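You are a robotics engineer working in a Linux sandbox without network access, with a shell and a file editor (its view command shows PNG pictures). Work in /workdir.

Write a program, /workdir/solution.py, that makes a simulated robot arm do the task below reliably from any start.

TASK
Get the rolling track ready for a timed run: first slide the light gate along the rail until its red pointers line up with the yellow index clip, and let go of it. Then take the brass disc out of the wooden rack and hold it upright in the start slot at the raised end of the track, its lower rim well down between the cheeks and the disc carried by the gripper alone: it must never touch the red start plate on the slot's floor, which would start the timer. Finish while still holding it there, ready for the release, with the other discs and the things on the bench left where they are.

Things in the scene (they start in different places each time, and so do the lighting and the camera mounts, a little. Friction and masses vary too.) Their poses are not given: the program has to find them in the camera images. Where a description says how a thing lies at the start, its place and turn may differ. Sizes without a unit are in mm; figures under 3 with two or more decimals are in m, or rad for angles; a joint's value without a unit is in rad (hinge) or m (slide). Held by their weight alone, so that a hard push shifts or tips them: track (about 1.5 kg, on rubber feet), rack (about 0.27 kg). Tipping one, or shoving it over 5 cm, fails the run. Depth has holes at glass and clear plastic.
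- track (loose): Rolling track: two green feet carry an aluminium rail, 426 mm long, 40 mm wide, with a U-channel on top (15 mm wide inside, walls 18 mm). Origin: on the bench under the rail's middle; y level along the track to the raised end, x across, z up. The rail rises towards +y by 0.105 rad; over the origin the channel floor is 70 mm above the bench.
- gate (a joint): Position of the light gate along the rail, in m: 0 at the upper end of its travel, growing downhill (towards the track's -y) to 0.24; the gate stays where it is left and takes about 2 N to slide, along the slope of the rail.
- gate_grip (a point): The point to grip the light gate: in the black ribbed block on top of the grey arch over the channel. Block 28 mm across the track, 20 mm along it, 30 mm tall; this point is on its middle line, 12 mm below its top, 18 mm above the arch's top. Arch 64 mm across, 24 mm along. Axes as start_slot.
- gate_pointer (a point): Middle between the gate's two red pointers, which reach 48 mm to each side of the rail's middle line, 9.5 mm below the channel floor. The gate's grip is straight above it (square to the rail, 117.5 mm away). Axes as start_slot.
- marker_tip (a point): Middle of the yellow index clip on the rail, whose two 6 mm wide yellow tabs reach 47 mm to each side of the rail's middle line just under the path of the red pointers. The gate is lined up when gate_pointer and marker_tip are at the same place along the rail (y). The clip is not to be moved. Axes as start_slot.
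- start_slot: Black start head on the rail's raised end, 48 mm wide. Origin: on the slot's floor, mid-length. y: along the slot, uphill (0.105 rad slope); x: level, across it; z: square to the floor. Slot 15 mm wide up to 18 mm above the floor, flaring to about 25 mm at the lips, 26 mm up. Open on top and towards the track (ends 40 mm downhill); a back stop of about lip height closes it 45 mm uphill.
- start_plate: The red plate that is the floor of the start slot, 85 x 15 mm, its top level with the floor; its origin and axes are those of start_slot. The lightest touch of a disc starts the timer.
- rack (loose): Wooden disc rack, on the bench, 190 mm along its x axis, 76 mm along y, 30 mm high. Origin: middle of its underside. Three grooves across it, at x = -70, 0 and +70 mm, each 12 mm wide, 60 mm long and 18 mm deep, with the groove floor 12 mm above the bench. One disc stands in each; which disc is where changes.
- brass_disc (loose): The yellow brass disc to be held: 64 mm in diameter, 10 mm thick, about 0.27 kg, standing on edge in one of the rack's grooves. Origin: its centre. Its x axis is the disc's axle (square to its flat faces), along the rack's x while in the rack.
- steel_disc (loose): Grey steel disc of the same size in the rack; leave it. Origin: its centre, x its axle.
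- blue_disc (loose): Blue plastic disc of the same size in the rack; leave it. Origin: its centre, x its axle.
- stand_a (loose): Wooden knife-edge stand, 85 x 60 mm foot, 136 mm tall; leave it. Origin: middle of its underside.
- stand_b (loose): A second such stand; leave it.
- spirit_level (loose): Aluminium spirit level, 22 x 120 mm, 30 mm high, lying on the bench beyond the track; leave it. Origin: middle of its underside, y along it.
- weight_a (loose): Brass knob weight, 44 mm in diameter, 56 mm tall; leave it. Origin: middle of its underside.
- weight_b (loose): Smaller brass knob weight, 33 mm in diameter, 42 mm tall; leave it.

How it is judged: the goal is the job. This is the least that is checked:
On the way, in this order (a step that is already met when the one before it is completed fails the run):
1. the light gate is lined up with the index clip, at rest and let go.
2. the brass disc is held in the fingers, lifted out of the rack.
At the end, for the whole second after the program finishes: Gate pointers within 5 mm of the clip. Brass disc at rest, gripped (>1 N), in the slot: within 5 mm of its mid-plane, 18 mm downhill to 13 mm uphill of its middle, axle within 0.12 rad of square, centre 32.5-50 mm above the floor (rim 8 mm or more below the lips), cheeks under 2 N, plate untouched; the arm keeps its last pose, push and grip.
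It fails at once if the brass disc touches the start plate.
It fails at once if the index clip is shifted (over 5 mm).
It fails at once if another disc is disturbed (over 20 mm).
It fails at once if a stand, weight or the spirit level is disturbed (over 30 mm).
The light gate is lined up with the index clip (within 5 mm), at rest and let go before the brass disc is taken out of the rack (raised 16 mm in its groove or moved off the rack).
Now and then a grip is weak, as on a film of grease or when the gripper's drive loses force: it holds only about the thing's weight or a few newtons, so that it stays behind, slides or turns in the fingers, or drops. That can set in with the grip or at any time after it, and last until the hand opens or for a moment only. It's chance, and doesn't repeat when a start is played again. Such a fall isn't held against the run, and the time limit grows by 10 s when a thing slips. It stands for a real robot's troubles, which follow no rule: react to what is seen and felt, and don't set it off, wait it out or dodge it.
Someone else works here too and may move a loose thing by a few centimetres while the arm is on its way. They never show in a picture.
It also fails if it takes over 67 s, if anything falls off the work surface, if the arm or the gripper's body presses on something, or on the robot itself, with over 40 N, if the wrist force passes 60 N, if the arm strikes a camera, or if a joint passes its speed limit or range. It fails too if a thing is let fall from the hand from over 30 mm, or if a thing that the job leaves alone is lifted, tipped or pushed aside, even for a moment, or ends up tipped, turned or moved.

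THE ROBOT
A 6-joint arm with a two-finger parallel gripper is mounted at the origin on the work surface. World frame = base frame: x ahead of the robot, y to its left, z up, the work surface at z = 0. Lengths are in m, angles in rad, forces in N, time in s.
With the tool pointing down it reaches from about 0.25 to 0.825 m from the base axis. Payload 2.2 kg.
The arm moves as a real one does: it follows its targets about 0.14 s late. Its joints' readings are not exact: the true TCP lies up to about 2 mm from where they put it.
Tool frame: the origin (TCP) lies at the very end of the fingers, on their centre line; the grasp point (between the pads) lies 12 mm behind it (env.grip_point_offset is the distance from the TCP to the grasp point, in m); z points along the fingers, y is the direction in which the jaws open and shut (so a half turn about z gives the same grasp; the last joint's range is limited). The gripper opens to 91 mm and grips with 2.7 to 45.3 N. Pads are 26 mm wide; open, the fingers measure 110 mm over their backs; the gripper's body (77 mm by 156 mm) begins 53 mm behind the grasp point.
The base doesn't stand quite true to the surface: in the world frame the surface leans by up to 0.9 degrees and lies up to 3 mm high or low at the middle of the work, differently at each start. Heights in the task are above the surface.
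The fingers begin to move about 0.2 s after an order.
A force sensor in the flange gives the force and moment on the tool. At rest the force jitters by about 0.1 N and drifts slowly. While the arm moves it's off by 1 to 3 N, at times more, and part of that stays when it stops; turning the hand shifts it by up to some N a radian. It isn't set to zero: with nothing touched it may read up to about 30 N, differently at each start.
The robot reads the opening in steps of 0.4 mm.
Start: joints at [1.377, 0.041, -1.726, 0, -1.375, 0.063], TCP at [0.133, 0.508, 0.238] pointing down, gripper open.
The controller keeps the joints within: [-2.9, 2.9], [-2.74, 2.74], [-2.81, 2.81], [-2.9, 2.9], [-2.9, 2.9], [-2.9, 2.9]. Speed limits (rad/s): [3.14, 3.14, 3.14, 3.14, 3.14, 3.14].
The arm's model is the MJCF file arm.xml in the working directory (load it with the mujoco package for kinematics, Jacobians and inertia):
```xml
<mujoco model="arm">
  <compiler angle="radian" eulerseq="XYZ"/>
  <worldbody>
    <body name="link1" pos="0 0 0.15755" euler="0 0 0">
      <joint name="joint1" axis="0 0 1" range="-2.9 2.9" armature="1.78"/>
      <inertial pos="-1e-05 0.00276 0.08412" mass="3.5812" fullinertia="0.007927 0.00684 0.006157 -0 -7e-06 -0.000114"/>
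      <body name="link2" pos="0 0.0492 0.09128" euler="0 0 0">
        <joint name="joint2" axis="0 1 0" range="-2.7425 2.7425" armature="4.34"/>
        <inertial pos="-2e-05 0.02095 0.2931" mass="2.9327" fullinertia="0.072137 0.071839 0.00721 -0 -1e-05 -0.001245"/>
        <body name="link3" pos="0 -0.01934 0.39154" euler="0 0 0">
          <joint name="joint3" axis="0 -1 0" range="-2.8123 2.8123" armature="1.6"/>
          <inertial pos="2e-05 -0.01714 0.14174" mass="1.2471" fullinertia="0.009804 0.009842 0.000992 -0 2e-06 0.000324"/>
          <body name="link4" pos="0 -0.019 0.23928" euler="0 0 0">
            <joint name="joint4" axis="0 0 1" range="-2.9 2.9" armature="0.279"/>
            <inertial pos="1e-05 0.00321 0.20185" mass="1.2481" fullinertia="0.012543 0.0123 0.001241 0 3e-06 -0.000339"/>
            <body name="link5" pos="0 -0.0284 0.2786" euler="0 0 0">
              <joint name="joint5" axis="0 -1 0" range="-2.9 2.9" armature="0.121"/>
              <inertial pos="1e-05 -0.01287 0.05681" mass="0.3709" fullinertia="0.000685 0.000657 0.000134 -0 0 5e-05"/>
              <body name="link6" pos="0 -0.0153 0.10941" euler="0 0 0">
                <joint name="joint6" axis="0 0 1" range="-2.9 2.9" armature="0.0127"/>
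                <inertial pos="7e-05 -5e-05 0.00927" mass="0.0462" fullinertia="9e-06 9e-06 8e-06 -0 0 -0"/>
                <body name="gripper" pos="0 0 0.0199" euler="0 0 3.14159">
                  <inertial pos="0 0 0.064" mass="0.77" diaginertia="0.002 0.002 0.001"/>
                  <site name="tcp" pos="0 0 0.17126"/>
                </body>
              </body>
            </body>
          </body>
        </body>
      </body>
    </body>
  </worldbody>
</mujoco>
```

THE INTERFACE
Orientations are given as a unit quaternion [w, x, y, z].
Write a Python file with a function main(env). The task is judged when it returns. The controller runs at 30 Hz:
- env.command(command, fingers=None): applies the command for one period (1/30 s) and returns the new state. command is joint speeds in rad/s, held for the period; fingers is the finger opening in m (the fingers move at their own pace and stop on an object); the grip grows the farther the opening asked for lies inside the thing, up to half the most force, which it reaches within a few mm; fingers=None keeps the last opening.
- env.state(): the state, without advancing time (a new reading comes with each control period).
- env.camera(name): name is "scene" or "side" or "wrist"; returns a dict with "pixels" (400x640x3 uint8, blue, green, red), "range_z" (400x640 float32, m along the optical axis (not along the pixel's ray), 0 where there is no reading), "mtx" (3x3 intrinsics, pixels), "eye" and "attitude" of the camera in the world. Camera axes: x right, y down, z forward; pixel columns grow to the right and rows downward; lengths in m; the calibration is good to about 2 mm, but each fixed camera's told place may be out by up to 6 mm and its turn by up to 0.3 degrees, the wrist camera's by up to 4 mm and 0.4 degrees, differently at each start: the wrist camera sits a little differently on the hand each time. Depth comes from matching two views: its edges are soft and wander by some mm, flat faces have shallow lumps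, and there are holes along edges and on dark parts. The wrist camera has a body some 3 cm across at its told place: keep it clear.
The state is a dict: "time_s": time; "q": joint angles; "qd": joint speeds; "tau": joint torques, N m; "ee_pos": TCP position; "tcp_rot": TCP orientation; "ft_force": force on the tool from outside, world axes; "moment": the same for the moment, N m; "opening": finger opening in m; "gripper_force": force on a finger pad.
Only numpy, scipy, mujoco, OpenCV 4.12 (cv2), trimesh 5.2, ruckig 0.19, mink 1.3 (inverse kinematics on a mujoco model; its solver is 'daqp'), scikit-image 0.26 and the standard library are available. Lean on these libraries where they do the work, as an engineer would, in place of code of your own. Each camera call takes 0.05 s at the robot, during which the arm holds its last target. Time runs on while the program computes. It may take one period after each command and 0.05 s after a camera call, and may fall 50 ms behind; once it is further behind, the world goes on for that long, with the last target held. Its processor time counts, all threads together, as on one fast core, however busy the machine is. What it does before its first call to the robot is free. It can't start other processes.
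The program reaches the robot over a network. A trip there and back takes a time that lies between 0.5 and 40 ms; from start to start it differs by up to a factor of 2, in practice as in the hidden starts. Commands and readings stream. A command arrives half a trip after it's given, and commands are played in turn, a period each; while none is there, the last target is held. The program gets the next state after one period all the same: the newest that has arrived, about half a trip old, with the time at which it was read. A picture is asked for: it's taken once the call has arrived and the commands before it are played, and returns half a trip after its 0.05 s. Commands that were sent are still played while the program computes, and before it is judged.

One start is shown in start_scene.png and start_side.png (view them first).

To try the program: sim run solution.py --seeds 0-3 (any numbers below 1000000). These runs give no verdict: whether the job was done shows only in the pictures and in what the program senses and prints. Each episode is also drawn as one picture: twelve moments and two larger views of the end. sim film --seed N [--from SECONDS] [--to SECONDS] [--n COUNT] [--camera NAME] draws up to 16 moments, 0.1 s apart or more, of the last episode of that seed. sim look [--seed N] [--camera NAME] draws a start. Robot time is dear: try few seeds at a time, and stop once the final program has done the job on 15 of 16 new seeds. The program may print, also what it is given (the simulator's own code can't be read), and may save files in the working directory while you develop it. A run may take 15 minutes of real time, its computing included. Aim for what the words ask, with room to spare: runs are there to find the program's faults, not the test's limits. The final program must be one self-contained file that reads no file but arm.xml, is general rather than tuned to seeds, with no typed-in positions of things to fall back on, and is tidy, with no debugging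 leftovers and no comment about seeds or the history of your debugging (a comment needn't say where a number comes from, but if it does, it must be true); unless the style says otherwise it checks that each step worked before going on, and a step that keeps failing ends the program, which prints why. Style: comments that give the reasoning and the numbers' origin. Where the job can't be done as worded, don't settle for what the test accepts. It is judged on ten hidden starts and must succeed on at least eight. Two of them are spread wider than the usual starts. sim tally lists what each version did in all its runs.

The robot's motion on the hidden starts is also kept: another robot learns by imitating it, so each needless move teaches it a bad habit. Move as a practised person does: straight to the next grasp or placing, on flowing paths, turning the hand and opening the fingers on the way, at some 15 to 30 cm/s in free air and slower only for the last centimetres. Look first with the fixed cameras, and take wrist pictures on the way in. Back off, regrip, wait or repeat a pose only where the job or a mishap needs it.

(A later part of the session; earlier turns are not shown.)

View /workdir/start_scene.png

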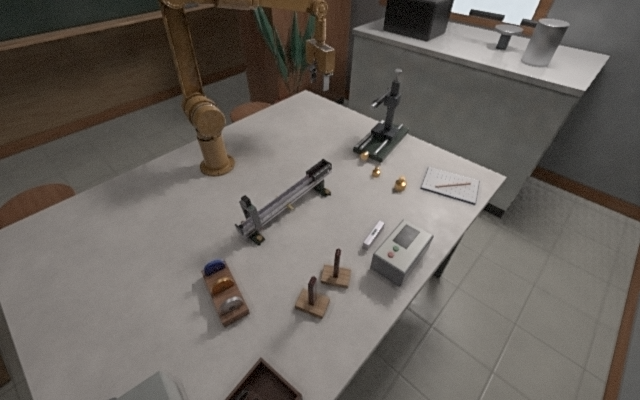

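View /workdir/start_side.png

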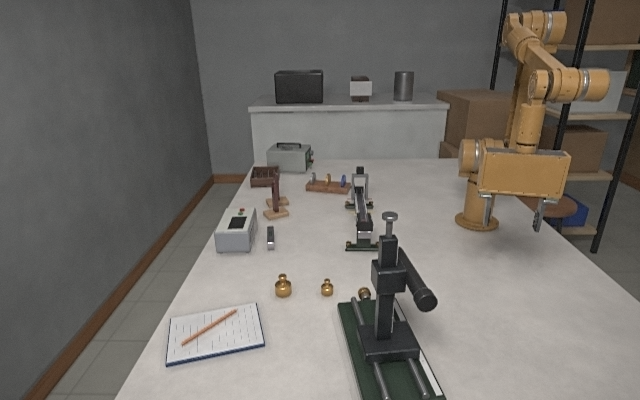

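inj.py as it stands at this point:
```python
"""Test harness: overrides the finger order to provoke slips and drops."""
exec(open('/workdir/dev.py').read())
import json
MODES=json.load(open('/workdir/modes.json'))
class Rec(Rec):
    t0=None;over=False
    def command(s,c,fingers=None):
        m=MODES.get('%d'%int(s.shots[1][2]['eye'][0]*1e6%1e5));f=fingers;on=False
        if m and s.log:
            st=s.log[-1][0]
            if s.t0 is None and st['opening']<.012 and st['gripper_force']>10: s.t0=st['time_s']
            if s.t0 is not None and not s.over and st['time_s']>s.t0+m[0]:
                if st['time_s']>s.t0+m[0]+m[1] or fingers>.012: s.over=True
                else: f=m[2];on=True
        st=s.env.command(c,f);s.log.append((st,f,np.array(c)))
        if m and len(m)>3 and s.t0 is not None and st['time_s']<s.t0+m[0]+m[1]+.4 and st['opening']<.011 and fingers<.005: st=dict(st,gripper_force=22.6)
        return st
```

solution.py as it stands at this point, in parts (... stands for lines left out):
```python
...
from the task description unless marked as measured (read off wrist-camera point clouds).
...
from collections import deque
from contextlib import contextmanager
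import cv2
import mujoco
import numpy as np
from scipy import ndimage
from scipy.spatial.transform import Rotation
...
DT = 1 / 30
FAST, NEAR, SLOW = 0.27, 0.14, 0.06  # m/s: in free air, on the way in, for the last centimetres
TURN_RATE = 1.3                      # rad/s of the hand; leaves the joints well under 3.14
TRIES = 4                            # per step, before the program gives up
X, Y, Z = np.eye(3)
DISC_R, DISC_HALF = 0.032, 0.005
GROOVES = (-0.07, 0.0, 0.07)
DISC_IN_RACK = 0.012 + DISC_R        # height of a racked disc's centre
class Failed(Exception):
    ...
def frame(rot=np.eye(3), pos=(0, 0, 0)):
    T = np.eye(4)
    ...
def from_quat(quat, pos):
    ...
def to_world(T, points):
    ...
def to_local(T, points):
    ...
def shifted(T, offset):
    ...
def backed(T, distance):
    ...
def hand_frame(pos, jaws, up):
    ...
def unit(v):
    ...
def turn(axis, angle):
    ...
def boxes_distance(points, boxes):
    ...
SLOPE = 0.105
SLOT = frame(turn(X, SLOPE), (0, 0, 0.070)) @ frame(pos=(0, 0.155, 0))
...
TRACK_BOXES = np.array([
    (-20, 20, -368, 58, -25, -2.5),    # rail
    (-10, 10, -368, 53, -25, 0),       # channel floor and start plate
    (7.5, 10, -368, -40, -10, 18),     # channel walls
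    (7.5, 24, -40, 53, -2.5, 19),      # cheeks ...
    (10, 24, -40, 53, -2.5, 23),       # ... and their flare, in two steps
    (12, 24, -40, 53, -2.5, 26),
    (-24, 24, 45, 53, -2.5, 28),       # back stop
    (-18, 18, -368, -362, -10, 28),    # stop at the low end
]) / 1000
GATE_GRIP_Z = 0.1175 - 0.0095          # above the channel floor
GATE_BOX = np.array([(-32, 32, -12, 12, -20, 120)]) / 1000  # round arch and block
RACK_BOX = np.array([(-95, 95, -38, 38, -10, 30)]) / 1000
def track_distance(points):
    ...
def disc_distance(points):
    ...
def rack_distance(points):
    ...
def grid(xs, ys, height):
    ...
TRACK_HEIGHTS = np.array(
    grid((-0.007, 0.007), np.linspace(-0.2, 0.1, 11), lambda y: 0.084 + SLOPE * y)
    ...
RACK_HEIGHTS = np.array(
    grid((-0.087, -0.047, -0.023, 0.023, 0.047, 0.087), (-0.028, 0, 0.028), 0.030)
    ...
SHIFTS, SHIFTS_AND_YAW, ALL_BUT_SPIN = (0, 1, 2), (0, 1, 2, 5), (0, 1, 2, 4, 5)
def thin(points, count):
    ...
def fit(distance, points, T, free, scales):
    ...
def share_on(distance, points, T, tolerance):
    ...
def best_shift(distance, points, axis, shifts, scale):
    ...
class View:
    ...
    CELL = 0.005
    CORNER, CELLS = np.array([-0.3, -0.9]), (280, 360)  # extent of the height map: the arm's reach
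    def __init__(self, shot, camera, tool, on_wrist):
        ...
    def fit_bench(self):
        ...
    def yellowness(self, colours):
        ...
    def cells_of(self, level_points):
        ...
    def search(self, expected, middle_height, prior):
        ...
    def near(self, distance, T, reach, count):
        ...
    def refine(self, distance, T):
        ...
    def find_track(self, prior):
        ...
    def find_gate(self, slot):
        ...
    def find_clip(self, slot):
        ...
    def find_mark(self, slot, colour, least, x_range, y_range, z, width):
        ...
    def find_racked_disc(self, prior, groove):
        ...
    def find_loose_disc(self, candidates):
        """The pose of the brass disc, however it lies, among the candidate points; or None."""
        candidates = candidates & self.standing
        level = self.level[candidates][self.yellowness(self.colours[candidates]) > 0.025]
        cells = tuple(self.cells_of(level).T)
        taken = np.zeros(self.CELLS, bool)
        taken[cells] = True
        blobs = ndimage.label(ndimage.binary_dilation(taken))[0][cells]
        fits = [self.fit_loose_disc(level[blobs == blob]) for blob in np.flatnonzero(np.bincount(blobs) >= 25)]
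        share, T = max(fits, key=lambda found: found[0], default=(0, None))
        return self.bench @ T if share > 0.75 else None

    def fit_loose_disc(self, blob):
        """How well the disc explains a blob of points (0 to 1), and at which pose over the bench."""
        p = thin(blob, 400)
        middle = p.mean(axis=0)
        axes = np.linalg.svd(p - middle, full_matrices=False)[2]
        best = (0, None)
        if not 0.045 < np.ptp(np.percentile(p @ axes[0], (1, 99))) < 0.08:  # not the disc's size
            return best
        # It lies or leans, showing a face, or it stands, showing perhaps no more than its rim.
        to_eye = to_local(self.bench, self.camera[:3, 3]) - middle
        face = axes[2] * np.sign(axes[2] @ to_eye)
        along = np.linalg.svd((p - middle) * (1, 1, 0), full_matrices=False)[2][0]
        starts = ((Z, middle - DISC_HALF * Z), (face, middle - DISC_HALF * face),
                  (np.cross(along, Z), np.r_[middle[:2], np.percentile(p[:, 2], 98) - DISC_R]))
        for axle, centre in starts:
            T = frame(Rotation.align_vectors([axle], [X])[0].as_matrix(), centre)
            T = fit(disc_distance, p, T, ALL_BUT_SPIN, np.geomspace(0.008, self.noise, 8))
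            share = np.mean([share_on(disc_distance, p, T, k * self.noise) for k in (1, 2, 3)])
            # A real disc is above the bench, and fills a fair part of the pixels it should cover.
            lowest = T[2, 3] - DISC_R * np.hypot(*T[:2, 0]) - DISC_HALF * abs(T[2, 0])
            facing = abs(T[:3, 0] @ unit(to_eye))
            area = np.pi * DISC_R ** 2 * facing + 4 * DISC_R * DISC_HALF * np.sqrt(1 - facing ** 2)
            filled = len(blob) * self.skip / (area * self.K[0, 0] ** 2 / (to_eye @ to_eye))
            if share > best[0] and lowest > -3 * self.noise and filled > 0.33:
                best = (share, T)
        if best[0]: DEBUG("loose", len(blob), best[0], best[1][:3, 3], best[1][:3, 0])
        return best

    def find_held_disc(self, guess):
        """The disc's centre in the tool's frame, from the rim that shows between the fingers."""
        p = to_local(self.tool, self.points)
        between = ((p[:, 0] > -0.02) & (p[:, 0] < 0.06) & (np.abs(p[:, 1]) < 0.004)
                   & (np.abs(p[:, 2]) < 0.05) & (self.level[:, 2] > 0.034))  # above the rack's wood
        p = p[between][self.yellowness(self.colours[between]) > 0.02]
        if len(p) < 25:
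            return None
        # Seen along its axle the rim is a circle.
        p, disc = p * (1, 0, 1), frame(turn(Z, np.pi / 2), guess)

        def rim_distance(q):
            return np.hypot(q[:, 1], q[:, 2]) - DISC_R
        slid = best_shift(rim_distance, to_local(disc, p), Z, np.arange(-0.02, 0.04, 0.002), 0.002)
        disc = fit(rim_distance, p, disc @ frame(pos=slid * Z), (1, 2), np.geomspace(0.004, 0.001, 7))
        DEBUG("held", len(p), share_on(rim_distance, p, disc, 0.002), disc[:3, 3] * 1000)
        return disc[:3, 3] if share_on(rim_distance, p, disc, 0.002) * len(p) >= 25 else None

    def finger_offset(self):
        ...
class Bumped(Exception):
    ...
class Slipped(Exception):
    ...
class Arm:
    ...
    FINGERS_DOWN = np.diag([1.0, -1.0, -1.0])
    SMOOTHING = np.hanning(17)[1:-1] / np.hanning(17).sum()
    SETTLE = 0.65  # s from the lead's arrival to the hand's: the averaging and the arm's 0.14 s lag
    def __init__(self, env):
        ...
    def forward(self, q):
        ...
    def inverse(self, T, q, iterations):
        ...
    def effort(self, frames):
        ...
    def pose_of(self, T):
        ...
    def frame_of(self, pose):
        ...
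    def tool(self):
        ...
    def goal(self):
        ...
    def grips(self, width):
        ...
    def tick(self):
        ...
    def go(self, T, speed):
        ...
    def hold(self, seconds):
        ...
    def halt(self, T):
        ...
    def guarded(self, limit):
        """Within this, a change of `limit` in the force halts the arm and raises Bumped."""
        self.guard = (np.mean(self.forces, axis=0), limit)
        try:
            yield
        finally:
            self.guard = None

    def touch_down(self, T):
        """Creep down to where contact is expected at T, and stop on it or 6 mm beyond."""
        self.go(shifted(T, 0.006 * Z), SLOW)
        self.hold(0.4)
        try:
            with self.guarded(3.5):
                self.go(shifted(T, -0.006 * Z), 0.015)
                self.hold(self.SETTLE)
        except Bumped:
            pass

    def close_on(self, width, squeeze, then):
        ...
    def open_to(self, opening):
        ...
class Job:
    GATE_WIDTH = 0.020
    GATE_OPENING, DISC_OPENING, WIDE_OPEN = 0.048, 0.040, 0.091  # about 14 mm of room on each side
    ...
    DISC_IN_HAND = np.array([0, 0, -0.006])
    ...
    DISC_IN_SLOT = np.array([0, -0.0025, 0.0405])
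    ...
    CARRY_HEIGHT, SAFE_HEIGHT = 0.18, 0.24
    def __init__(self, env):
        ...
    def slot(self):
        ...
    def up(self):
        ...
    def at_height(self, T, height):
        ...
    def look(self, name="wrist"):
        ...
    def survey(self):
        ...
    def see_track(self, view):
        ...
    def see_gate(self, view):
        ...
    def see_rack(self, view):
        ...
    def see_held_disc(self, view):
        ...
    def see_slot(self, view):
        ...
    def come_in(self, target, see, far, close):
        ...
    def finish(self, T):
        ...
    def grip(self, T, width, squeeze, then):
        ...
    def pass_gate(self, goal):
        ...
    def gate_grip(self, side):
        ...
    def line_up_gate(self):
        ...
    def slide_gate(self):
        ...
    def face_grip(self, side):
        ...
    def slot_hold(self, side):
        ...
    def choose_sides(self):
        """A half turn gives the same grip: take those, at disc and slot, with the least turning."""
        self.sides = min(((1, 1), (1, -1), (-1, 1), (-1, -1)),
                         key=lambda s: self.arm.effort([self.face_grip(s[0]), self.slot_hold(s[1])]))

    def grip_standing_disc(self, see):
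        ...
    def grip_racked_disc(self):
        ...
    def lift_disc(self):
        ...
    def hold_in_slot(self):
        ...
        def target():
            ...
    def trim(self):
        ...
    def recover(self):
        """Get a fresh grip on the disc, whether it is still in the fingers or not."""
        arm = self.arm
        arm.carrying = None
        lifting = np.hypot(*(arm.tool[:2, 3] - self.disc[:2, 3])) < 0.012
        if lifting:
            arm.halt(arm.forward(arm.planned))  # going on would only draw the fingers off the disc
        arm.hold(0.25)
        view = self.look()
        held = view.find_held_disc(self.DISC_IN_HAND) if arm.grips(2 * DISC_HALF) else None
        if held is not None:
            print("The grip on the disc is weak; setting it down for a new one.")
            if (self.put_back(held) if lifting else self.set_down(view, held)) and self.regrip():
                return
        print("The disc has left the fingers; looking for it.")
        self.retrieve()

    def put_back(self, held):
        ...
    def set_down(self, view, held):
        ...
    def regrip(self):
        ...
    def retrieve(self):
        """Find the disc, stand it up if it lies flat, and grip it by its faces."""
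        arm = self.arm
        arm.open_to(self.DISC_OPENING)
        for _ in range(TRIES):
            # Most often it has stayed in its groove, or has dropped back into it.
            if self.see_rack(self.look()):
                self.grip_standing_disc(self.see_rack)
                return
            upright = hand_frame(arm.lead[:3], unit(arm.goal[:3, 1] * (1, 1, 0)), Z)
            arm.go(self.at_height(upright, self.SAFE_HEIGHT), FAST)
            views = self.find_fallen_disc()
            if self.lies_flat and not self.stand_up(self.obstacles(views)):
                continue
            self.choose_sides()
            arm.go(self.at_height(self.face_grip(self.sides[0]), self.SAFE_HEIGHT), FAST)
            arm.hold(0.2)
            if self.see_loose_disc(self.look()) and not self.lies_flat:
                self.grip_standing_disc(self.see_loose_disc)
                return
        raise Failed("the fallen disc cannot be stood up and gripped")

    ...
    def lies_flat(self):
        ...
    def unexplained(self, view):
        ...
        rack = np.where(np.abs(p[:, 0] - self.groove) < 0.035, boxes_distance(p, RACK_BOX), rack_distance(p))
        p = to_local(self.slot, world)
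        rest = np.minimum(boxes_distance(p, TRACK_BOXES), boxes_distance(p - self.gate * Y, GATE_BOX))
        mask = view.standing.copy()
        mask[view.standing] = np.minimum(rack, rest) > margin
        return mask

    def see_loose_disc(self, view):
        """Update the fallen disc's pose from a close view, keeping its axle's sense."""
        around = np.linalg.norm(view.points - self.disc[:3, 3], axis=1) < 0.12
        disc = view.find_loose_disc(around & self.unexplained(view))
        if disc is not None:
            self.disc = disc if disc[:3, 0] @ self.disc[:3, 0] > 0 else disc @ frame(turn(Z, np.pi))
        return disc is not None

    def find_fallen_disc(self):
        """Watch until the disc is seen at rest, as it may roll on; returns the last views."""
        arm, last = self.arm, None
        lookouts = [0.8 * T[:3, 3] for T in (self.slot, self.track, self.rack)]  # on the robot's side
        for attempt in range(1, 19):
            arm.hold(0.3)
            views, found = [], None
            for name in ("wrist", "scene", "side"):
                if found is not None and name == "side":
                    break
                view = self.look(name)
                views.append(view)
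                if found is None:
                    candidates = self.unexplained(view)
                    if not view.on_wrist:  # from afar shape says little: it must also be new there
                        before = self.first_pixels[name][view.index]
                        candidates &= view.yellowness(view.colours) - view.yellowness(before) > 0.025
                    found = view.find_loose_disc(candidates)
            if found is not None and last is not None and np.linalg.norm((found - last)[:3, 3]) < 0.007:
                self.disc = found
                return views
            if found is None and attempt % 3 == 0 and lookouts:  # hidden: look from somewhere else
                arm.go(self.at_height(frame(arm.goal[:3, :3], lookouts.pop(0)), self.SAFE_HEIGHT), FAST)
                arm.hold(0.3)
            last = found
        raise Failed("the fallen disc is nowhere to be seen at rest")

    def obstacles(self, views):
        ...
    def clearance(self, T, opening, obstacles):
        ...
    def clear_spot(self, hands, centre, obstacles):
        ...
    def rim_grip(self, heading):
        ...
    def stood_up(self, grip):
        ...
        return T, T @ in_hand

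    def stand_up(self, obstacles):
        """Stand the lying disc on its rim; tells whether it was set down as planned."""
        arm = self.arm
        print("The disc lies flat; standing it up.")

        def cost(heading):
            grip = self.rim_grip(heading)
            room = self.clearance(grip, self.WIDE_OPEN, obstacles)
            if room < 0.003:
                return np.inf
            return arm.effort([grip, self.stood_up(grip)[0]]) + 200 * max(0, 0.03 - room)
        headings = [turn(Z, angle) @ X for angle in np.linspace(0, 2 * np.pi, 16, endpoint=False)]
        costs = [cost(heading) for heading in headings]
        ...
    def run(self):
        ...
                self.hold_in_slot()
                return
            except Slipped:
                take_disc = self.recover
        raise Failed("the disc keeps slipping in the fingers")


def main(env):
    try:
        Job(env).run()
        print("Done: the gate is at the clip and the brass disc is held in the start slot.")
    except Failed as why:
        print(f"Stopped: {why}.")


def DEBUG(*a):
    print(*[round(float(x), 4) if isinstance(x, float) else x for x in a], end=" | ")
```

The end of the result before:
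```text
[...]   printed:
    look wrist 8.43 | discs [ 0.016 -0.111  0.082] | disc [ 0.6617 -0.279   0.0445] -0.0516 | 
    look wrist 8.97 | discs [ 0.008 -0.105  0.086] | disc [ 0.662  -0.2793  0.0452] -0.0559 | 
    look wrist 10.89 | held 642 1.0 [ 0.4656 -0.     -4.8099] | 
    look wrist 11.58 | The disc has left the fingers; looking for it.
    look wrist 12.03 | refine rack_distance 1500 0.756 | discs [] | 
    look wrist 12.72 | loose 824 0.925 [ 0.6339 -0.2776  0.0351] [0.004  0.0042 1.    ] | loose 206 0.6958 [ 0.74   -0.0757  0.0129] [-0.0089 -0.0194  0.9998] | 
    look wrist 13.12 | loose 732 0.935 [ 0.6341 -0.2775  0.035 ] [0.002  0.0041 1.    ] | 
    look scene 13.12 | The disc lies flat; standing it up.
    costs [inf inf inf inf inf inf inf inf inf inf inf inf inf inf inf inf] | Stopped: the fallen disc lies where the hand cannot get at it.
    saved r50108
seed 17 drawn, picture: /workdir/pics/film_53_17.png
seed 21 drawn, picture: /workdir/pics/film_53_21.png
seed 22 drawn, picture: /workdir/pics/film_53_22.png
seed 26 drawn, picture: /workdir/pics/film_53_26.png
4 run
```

```bash
cd /workdir; python - <<'E'
s=open('solution.py').read()
def rep(a,b):
    global s
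    assert s.count(a)==1,a
    s=s.replace(a,b)
def between(a,b,new):
    global s
    i=s.index(a);j=s.index(b,i);s=s[:i]+new+s[j:]
rep("np.arange(-0.02, 0.04, 0.002), 0.002)","np.arange(-0.03, 0.06, 0.002), 0.002)")
rep("if share_on(rim_distance, p, disc, 0.002) * len(p) >= 25 else None","if share_on(rim_distance, p, disc, 0.002) > 0.8 else None")
rep('''        """The pose of the brass disc, however it lies, among the candidate points; or None."""
        candidates = candidates & self.standing
''','''        """The brass disc among the candidate points, however it lies: (points on it, pose or None)."""
        # Not the robot, which is of much the same colour, and no higher than standing on the rail.
        candidates = candidates & (np.hypot(*self.level[:, :2].T) > 0.15) & (self.level[:, 2] < 0.16)
''')
between("        fits = [self.fit_loose_disc","    def fit_loose_disc",'''        sizes = np.bincount(blobs)
        for blob in sorted(np.flatnonzero(sizes >= 25), key=lambda b: -sizes[b]):
            share, T = self.fit_loose_disc(level[blobs == blob])
            if share > 0.8:
                return sizes[blob], self.bench @ T
        return 0, None

''')
rep("disc = view.find_loose_disc(around & self.unexplained(view))","_, disc = view.find_loose_disc(around & self.unexplained(view))")
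between("            views, found = [], None","            if found is not None and last",'''            views = [self.look()]
            _, found = views[0].find_loose_disc(self.unexplained(views[0]))
            if found is None:
                views += [self.look("scene"), self.look("side")]
                _, found = max((view.find_loose_disc(self.unexplained(view) & self.turned_yellow(name, view))
                                for name, view in zip(("scene", "side"), views[1:])), key=lambda f: f[0])
''')
rep('''    def see_loose_disc(''','''    def turned_yellow(self, name, view):
        """Which of a fixed camera's points are yellower than at the start; from afar shape says little."""
        return view.yellowness(view.colours) - view.yellowness(self.first_pixels[name][view.index]) > 0.025

    def see_loose_disc(''')
rep('''            views = self.find_fallen_disc()
            if self.lies_flat and not self.stand_up(self.obstacles(views)):''','''            views = self.find_fallen_disc()
            if self.lies_flat and not self.stand_up(self.obstacles(views + [self.look("scene")])):''')
rep('''        self.sides = min(((1, 1), (1, -1), (-1, 1), (-1, -1)),
                         key=lambda s: self.arm.effort([self.face_grip(s[0]), self.slot_hold(s[1])]))
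''','''        effort, self.sides = min((self.arm.effort([self.face_grip(a), self.slot_hold(b)]), (a, b))
                                 for a in (1, -1) for b in (1, -1))
        if np.isinf(effort):
            raise Failed("the brass disc or the slot is out of reach")
''')
rep('''        def cost(heading):
            grip = self.rim_grip(heading)
            room = self.clearance(grip, self.WIDE_OPEN, obstacles)''','''        above_support = obstacles[(obstacles - self.disc[:3, 3]) @ self.up > 0]  # it may lie on the rack

        def cost(heading):
            grip = self.rim_grip(heading)
            room = self.clearance(grip, self.WIDE_OPEN, above_support)''')
rep('''        self.guard = (np.mean(self.forces, axis=0), limit)
        try:
            yield
        finally:
            self.guard = None''','''        outer, self.guard = self.guard, (np.mean(self.forces, axis=0), limit)
        try:
            yield
        finally:
            self.guard = outer''')
rep('''        self.go(shifted(T, 0.006 * Z), SLOW)
        self.hold(0.4)
        try:
            with self.guarded(3.5):''','''        try:
            with self.guarded(6):
                self.go(shifted(T, 0.006 * Z), SLOW)
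                self.hold(0.4)
            with self.guarded(3.5):''')
rep("        if held is not None:\n            print(","        if held is not None and held[2] < 0.024:  # lower than that, the tips are on its very edge\n            print(")
between("def main(env)","def DEBUG",'''def main(env):
    try:
        job = Job(env)
        with job.arm.guarded(30):  # last resort, well above the sensor's drift and under the 40 N limit
            job.run()
        print("Done: the gate is at the clip and the brass disc is held in the start slot.")
    except Failed as why:
        print(f"Stopped: {why}.")
    except Bumped:
        job.arm.guard = job.arm.carrying = None
        job.arm.hold(0.2)
        print("Stopped: the hand ran into something.")


''')
rep("job.arm.guard = job.arm.carrying = None","job.arm.carrying = None")
open('solution.py','w').write(s)
E
sim run inj.py --seeds 21,22,26 2>&1 | grep -v -e 'gate/clip' -e '^ *$' -e '^ *look [a-z]* [0-9.]* | $' | cut -c1-300
```

```text
seed 21: ran (18.4 s, 0.07 s of it while the program computed)
  peaks (forces smoothed over 0.04 s; joint_speed as a share of its limit): {'wrist_N': 11.93, 'joint_speed': 0.24}
  printed:
    look wrist 8.03 | discs [ 0.077 -0.007 -0.125] | disc [ 0.6261 -0.1621  0.0478] -2.938 | 
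    look wrist 8.62 | discs [ 0.077 -0.006 -0.132] | disc [ 0.626  -0.1623  0.0479] -2.9402 | 
    look wrist 10.53 | held 393 1.0 [-0.1521  0.     20.2472] | 
    look wrist 10.85 | held 212 0.9906 [-0.3308  0.     38.8365] | The disc has left the fingers; looking for it.
    look wrist 11.14 | discs [0.081] | disc [ 0.6256 -0.1626  0.0482] -2.9417 | 
    look wrist 11.32 | discs [0.08] | disc [ 0.6256 -0.1626  0.0481] -2.9426 | 
    look wrist 11.51 | discs [0.079] | disc [ 0.6257 -0.1627  0.0481] -2.9412 | 
    look wrist 13.43 | held 629 1.0 [ 0.6384 -0.     -4.7474] | 
    look wrist 15.61 | held 628 0.9984 [ 0.4981 -0.     -4.7594] | slot [0.5023 0.2994 0.0905] -0.1599 | 
    look wrist 15.96 | held 629 0.9984 [ 0.5164 -0.     -4.7028] | slot [0.5026 0.2999 0.0901] -0.1635 | 
    look wrist 17.04 | held 638 0.9984 [ 0.5254 -0.     -4.7688] | slot [0.5029 0.2994 0.0899] -0.1614 | error [0.1502 0.9149 1.0998] | Done: the gate is at the clip and the brass disc is held in the start slot.
    saved r50242
seed 22: ran (29.04 s, 0.07 s of it while the program computed)
  peaks (forces smoothed over 0.04 s; joint_speed as a share of its limit): {'wrist_N': 26.99, 'joint_speed': 0.47}
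  printed:
    look wrist 8.47 | discs [ 0.076 -0.131  0.026] | disc [ 0.6128 -0.2016  0.0423] -2.52 | 
    look wrist 9.02 | discs [ 0.08  -0.129  0.012] | disc [ 0.6129 -0.2013  0.0429] -2.5203 | 
    look wrist 10.97 | held 639 0.9984 [-0.8016  0.     -4.9412] | 
    look wrist 12.93 | The disc has left the fingers; looking for it.
    look side 13.96 | loose 144 0.9352 [0.5836 0.1756 0.0037] [-0.0041  0.0286  0.9996] | 
    look wrist 18.03 | loose 352 0.8873 [0.5838 0.1704 0.0052] [-0.0067 -0.0136  0.9999] | 
    look wrist 18.38 | loose 352 0.8873 [0.5843 0.1715 0.005 ] [ 0.0055 -0.0042  1.    ] | 
    look scene 18.38 | The disc lies flat; standing it up.
    costs [ inf  inf 15.1 15.7  inf  inf  inf  inf  inf  inf  inf  inf  inf  inf  inf  inf] | 
    look wrist 22.19 | loose 704 0.9483 [0.5856 0.1676 0.0049] [0.0022 0.0055 1.    ] | 
    look wrist 23.02 | loose 731 0.9625 [0.586  0.1672 0.005 ] [ 0.0052 -0.0003  1.    ] | 
    look wrist 26.33 | discs [] | 
    look wrist 27.28 | loose 545 0.38 [0.6065 0.417  0.0349] [-0.6737 -0.5727  0.467 ] | loose 523 0.9258 [0.585  0.1704 0.005 ] [-0.0056  0.0006  1.    ] | 
    look wrist 27.64 | loose 499 0.9208 [0.5871 0.172  0.0051] [0.0049 0.0081 1.    ] | 
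    look scene 27.64 | The disc lies flat; standing it up.
    costs [inf inf inf inf inf inf inf inf inf inf inf inf inf inf inf inf] | Stopped: the fallen disc lies where the hand cannot get at it.
    saved r55055
seed 26: ran (46.08 s, 0.07 s of it while the program computed)
  peaks (forces smoothed over 0.04 s; joint_speed as a share of its limit): {'wrist_N': 19.48, 'joint_speed': 0.45}
  printed:
    look wrist 8.43 | discs [ 0.016 -0.109  0.084] | disc [ 0.6619 -0.2791  0.0445] -0.0586 | 
    look wrist 8.98 | discs [ 0.009 -0.107  0.086] | disc [ 0.662  -0.2793  0.0452] -0.0551 | 
    look wrist 10.93 | held 636 1.0 [ 0.3466 -0.     -4.8057] | 
    look wrist 11.62 | The disc has left the fingers; looking for it.
    look wrist 12.07 | refine rack_distance 1500 0.73 | discs [] | 
    look wrist 12.76 | loose 824 0.9392 [ 0.6298 -0.2775  0.0351] [-0.0032  0.0006  1.    ] | 
    look wrist 13.11 | loose 730 0.9425 [ 0.6303 -0.2776  0.0351] [0.0022 0.0031 1.    ] | 
    look scene 13.11 | The disc lies flat; standing it up.
    costs [ inf  inf  inf  inf  inf  inf  inf 10.5  inf  inf 14.9  inf  inf  inf  inf 11.2] | 
    look wrist 14.51 | loose 678 0.9692 [ 0.6314 -0.2805  0.0348] [-0.0005  0.001   1.    ] | 
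    look wrist 14.93 | loose 648 0.9642 [ 0.6318 -0.2817  0.0351] [-0.0023 -0.0035  1.    ] | 
    look wrist 18.42 | discs [] | 
    look wrist 19.37 | loose 585 0.9367 [ 0.6467 -0.2684  0.0352] [-0.0002 -0.0087  1.    ] | 
    look wrist 19.72 | loose 568 0.9383 [ 0.6463 -0.2683  0.0351] [ 0.0057 -0.005   1.    ] | 
    look scene 19.72 | The disc lies flat; standing it up.
    costs [13.7  inf  inf  inf  inf  inf  inf  inf  inf  inf 16.9  inf  inf  inf  inf  inf] | 
    look wrist 23.22 | loose 688 0.9708 [ 0.6437 -0.2707  0.0349] [ 0.0059 -0.0066  1.    ] | 
    look wrist 23.68 | loose 665 0.8758 [ 0.6459 -0.2664  0.0352] [0.0016 0.0105 0.9999] | 
    look wrist 27.19 | refine rack_distance 1500 0.856 | discs [] | 
    look wrist 28.18 | loose 629 0.935 [ 0.6507 -0.2791  0.0351] [-0.0082  0.0127  0.9999] | 
    look wrist 28.52 | loose 621 0.9183 [ 0.6504 -0.2793  0.0352] [-0.0022  0.0071  1.    ] | 
    look scene 28.52 | The disc lies flat; standing it up.
    costs [12.8  inf  inf  inf  inf  inf  inf 12.8 15.2  inf  inf  inf  inf  inf  inf  inf] | 
    look wrist 32.06 | loose 686 0.9317 [ 0.6526 -0.2796  0.0348] [0.0095 0.001  1.    ] | 
    look wrist 32.48 | loose 651 0.9508 [ 0.6527 -0.2808  0.0351] [-0.0073 -0.0096  0.9999] | 
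    look wrist 35.97 | discs [] | 
    look wrist 36.92 | loose 572 0.9483 [ 0.6684 -0.2673  0.0351] [ 0.003  -0.0007  1.    ] | 
    look wrist 37.27 | loose 563 0.9325 [ 0.6693 -0.2672  0.0351] [ 0.0016 -0.0022  1.    ] | 
    look scene 37.27 | The disc lies flat; standing it up.
    costs [13.6 16.4  inf  inf  inf  inf  inf  inf  inf  inf  inf  inf  inf  inf  inf  inf] | 
    look wrist 40.8 | loose 735 0.9417 [ 0.6655 -0.2699  0.0348] [ 0.0016 -0.0082  1.    ] | 
    look wrist 41.26 | loose 756 0.9642 [ 0.6654 -0.2696  0.0352] [-0.0022  0.0091  1.    ] | Stopped: the fallen disc cannot be stood up and gripped.
    saved r50108
seed 21 drawn, picture: /workdir/pics/film_56_21.png
seed 22 drawn, picture: /workdir/pics/film_56_22.png
seed 26 drawn, picture: /workdir/pics/film_56_26.png
3 run
```

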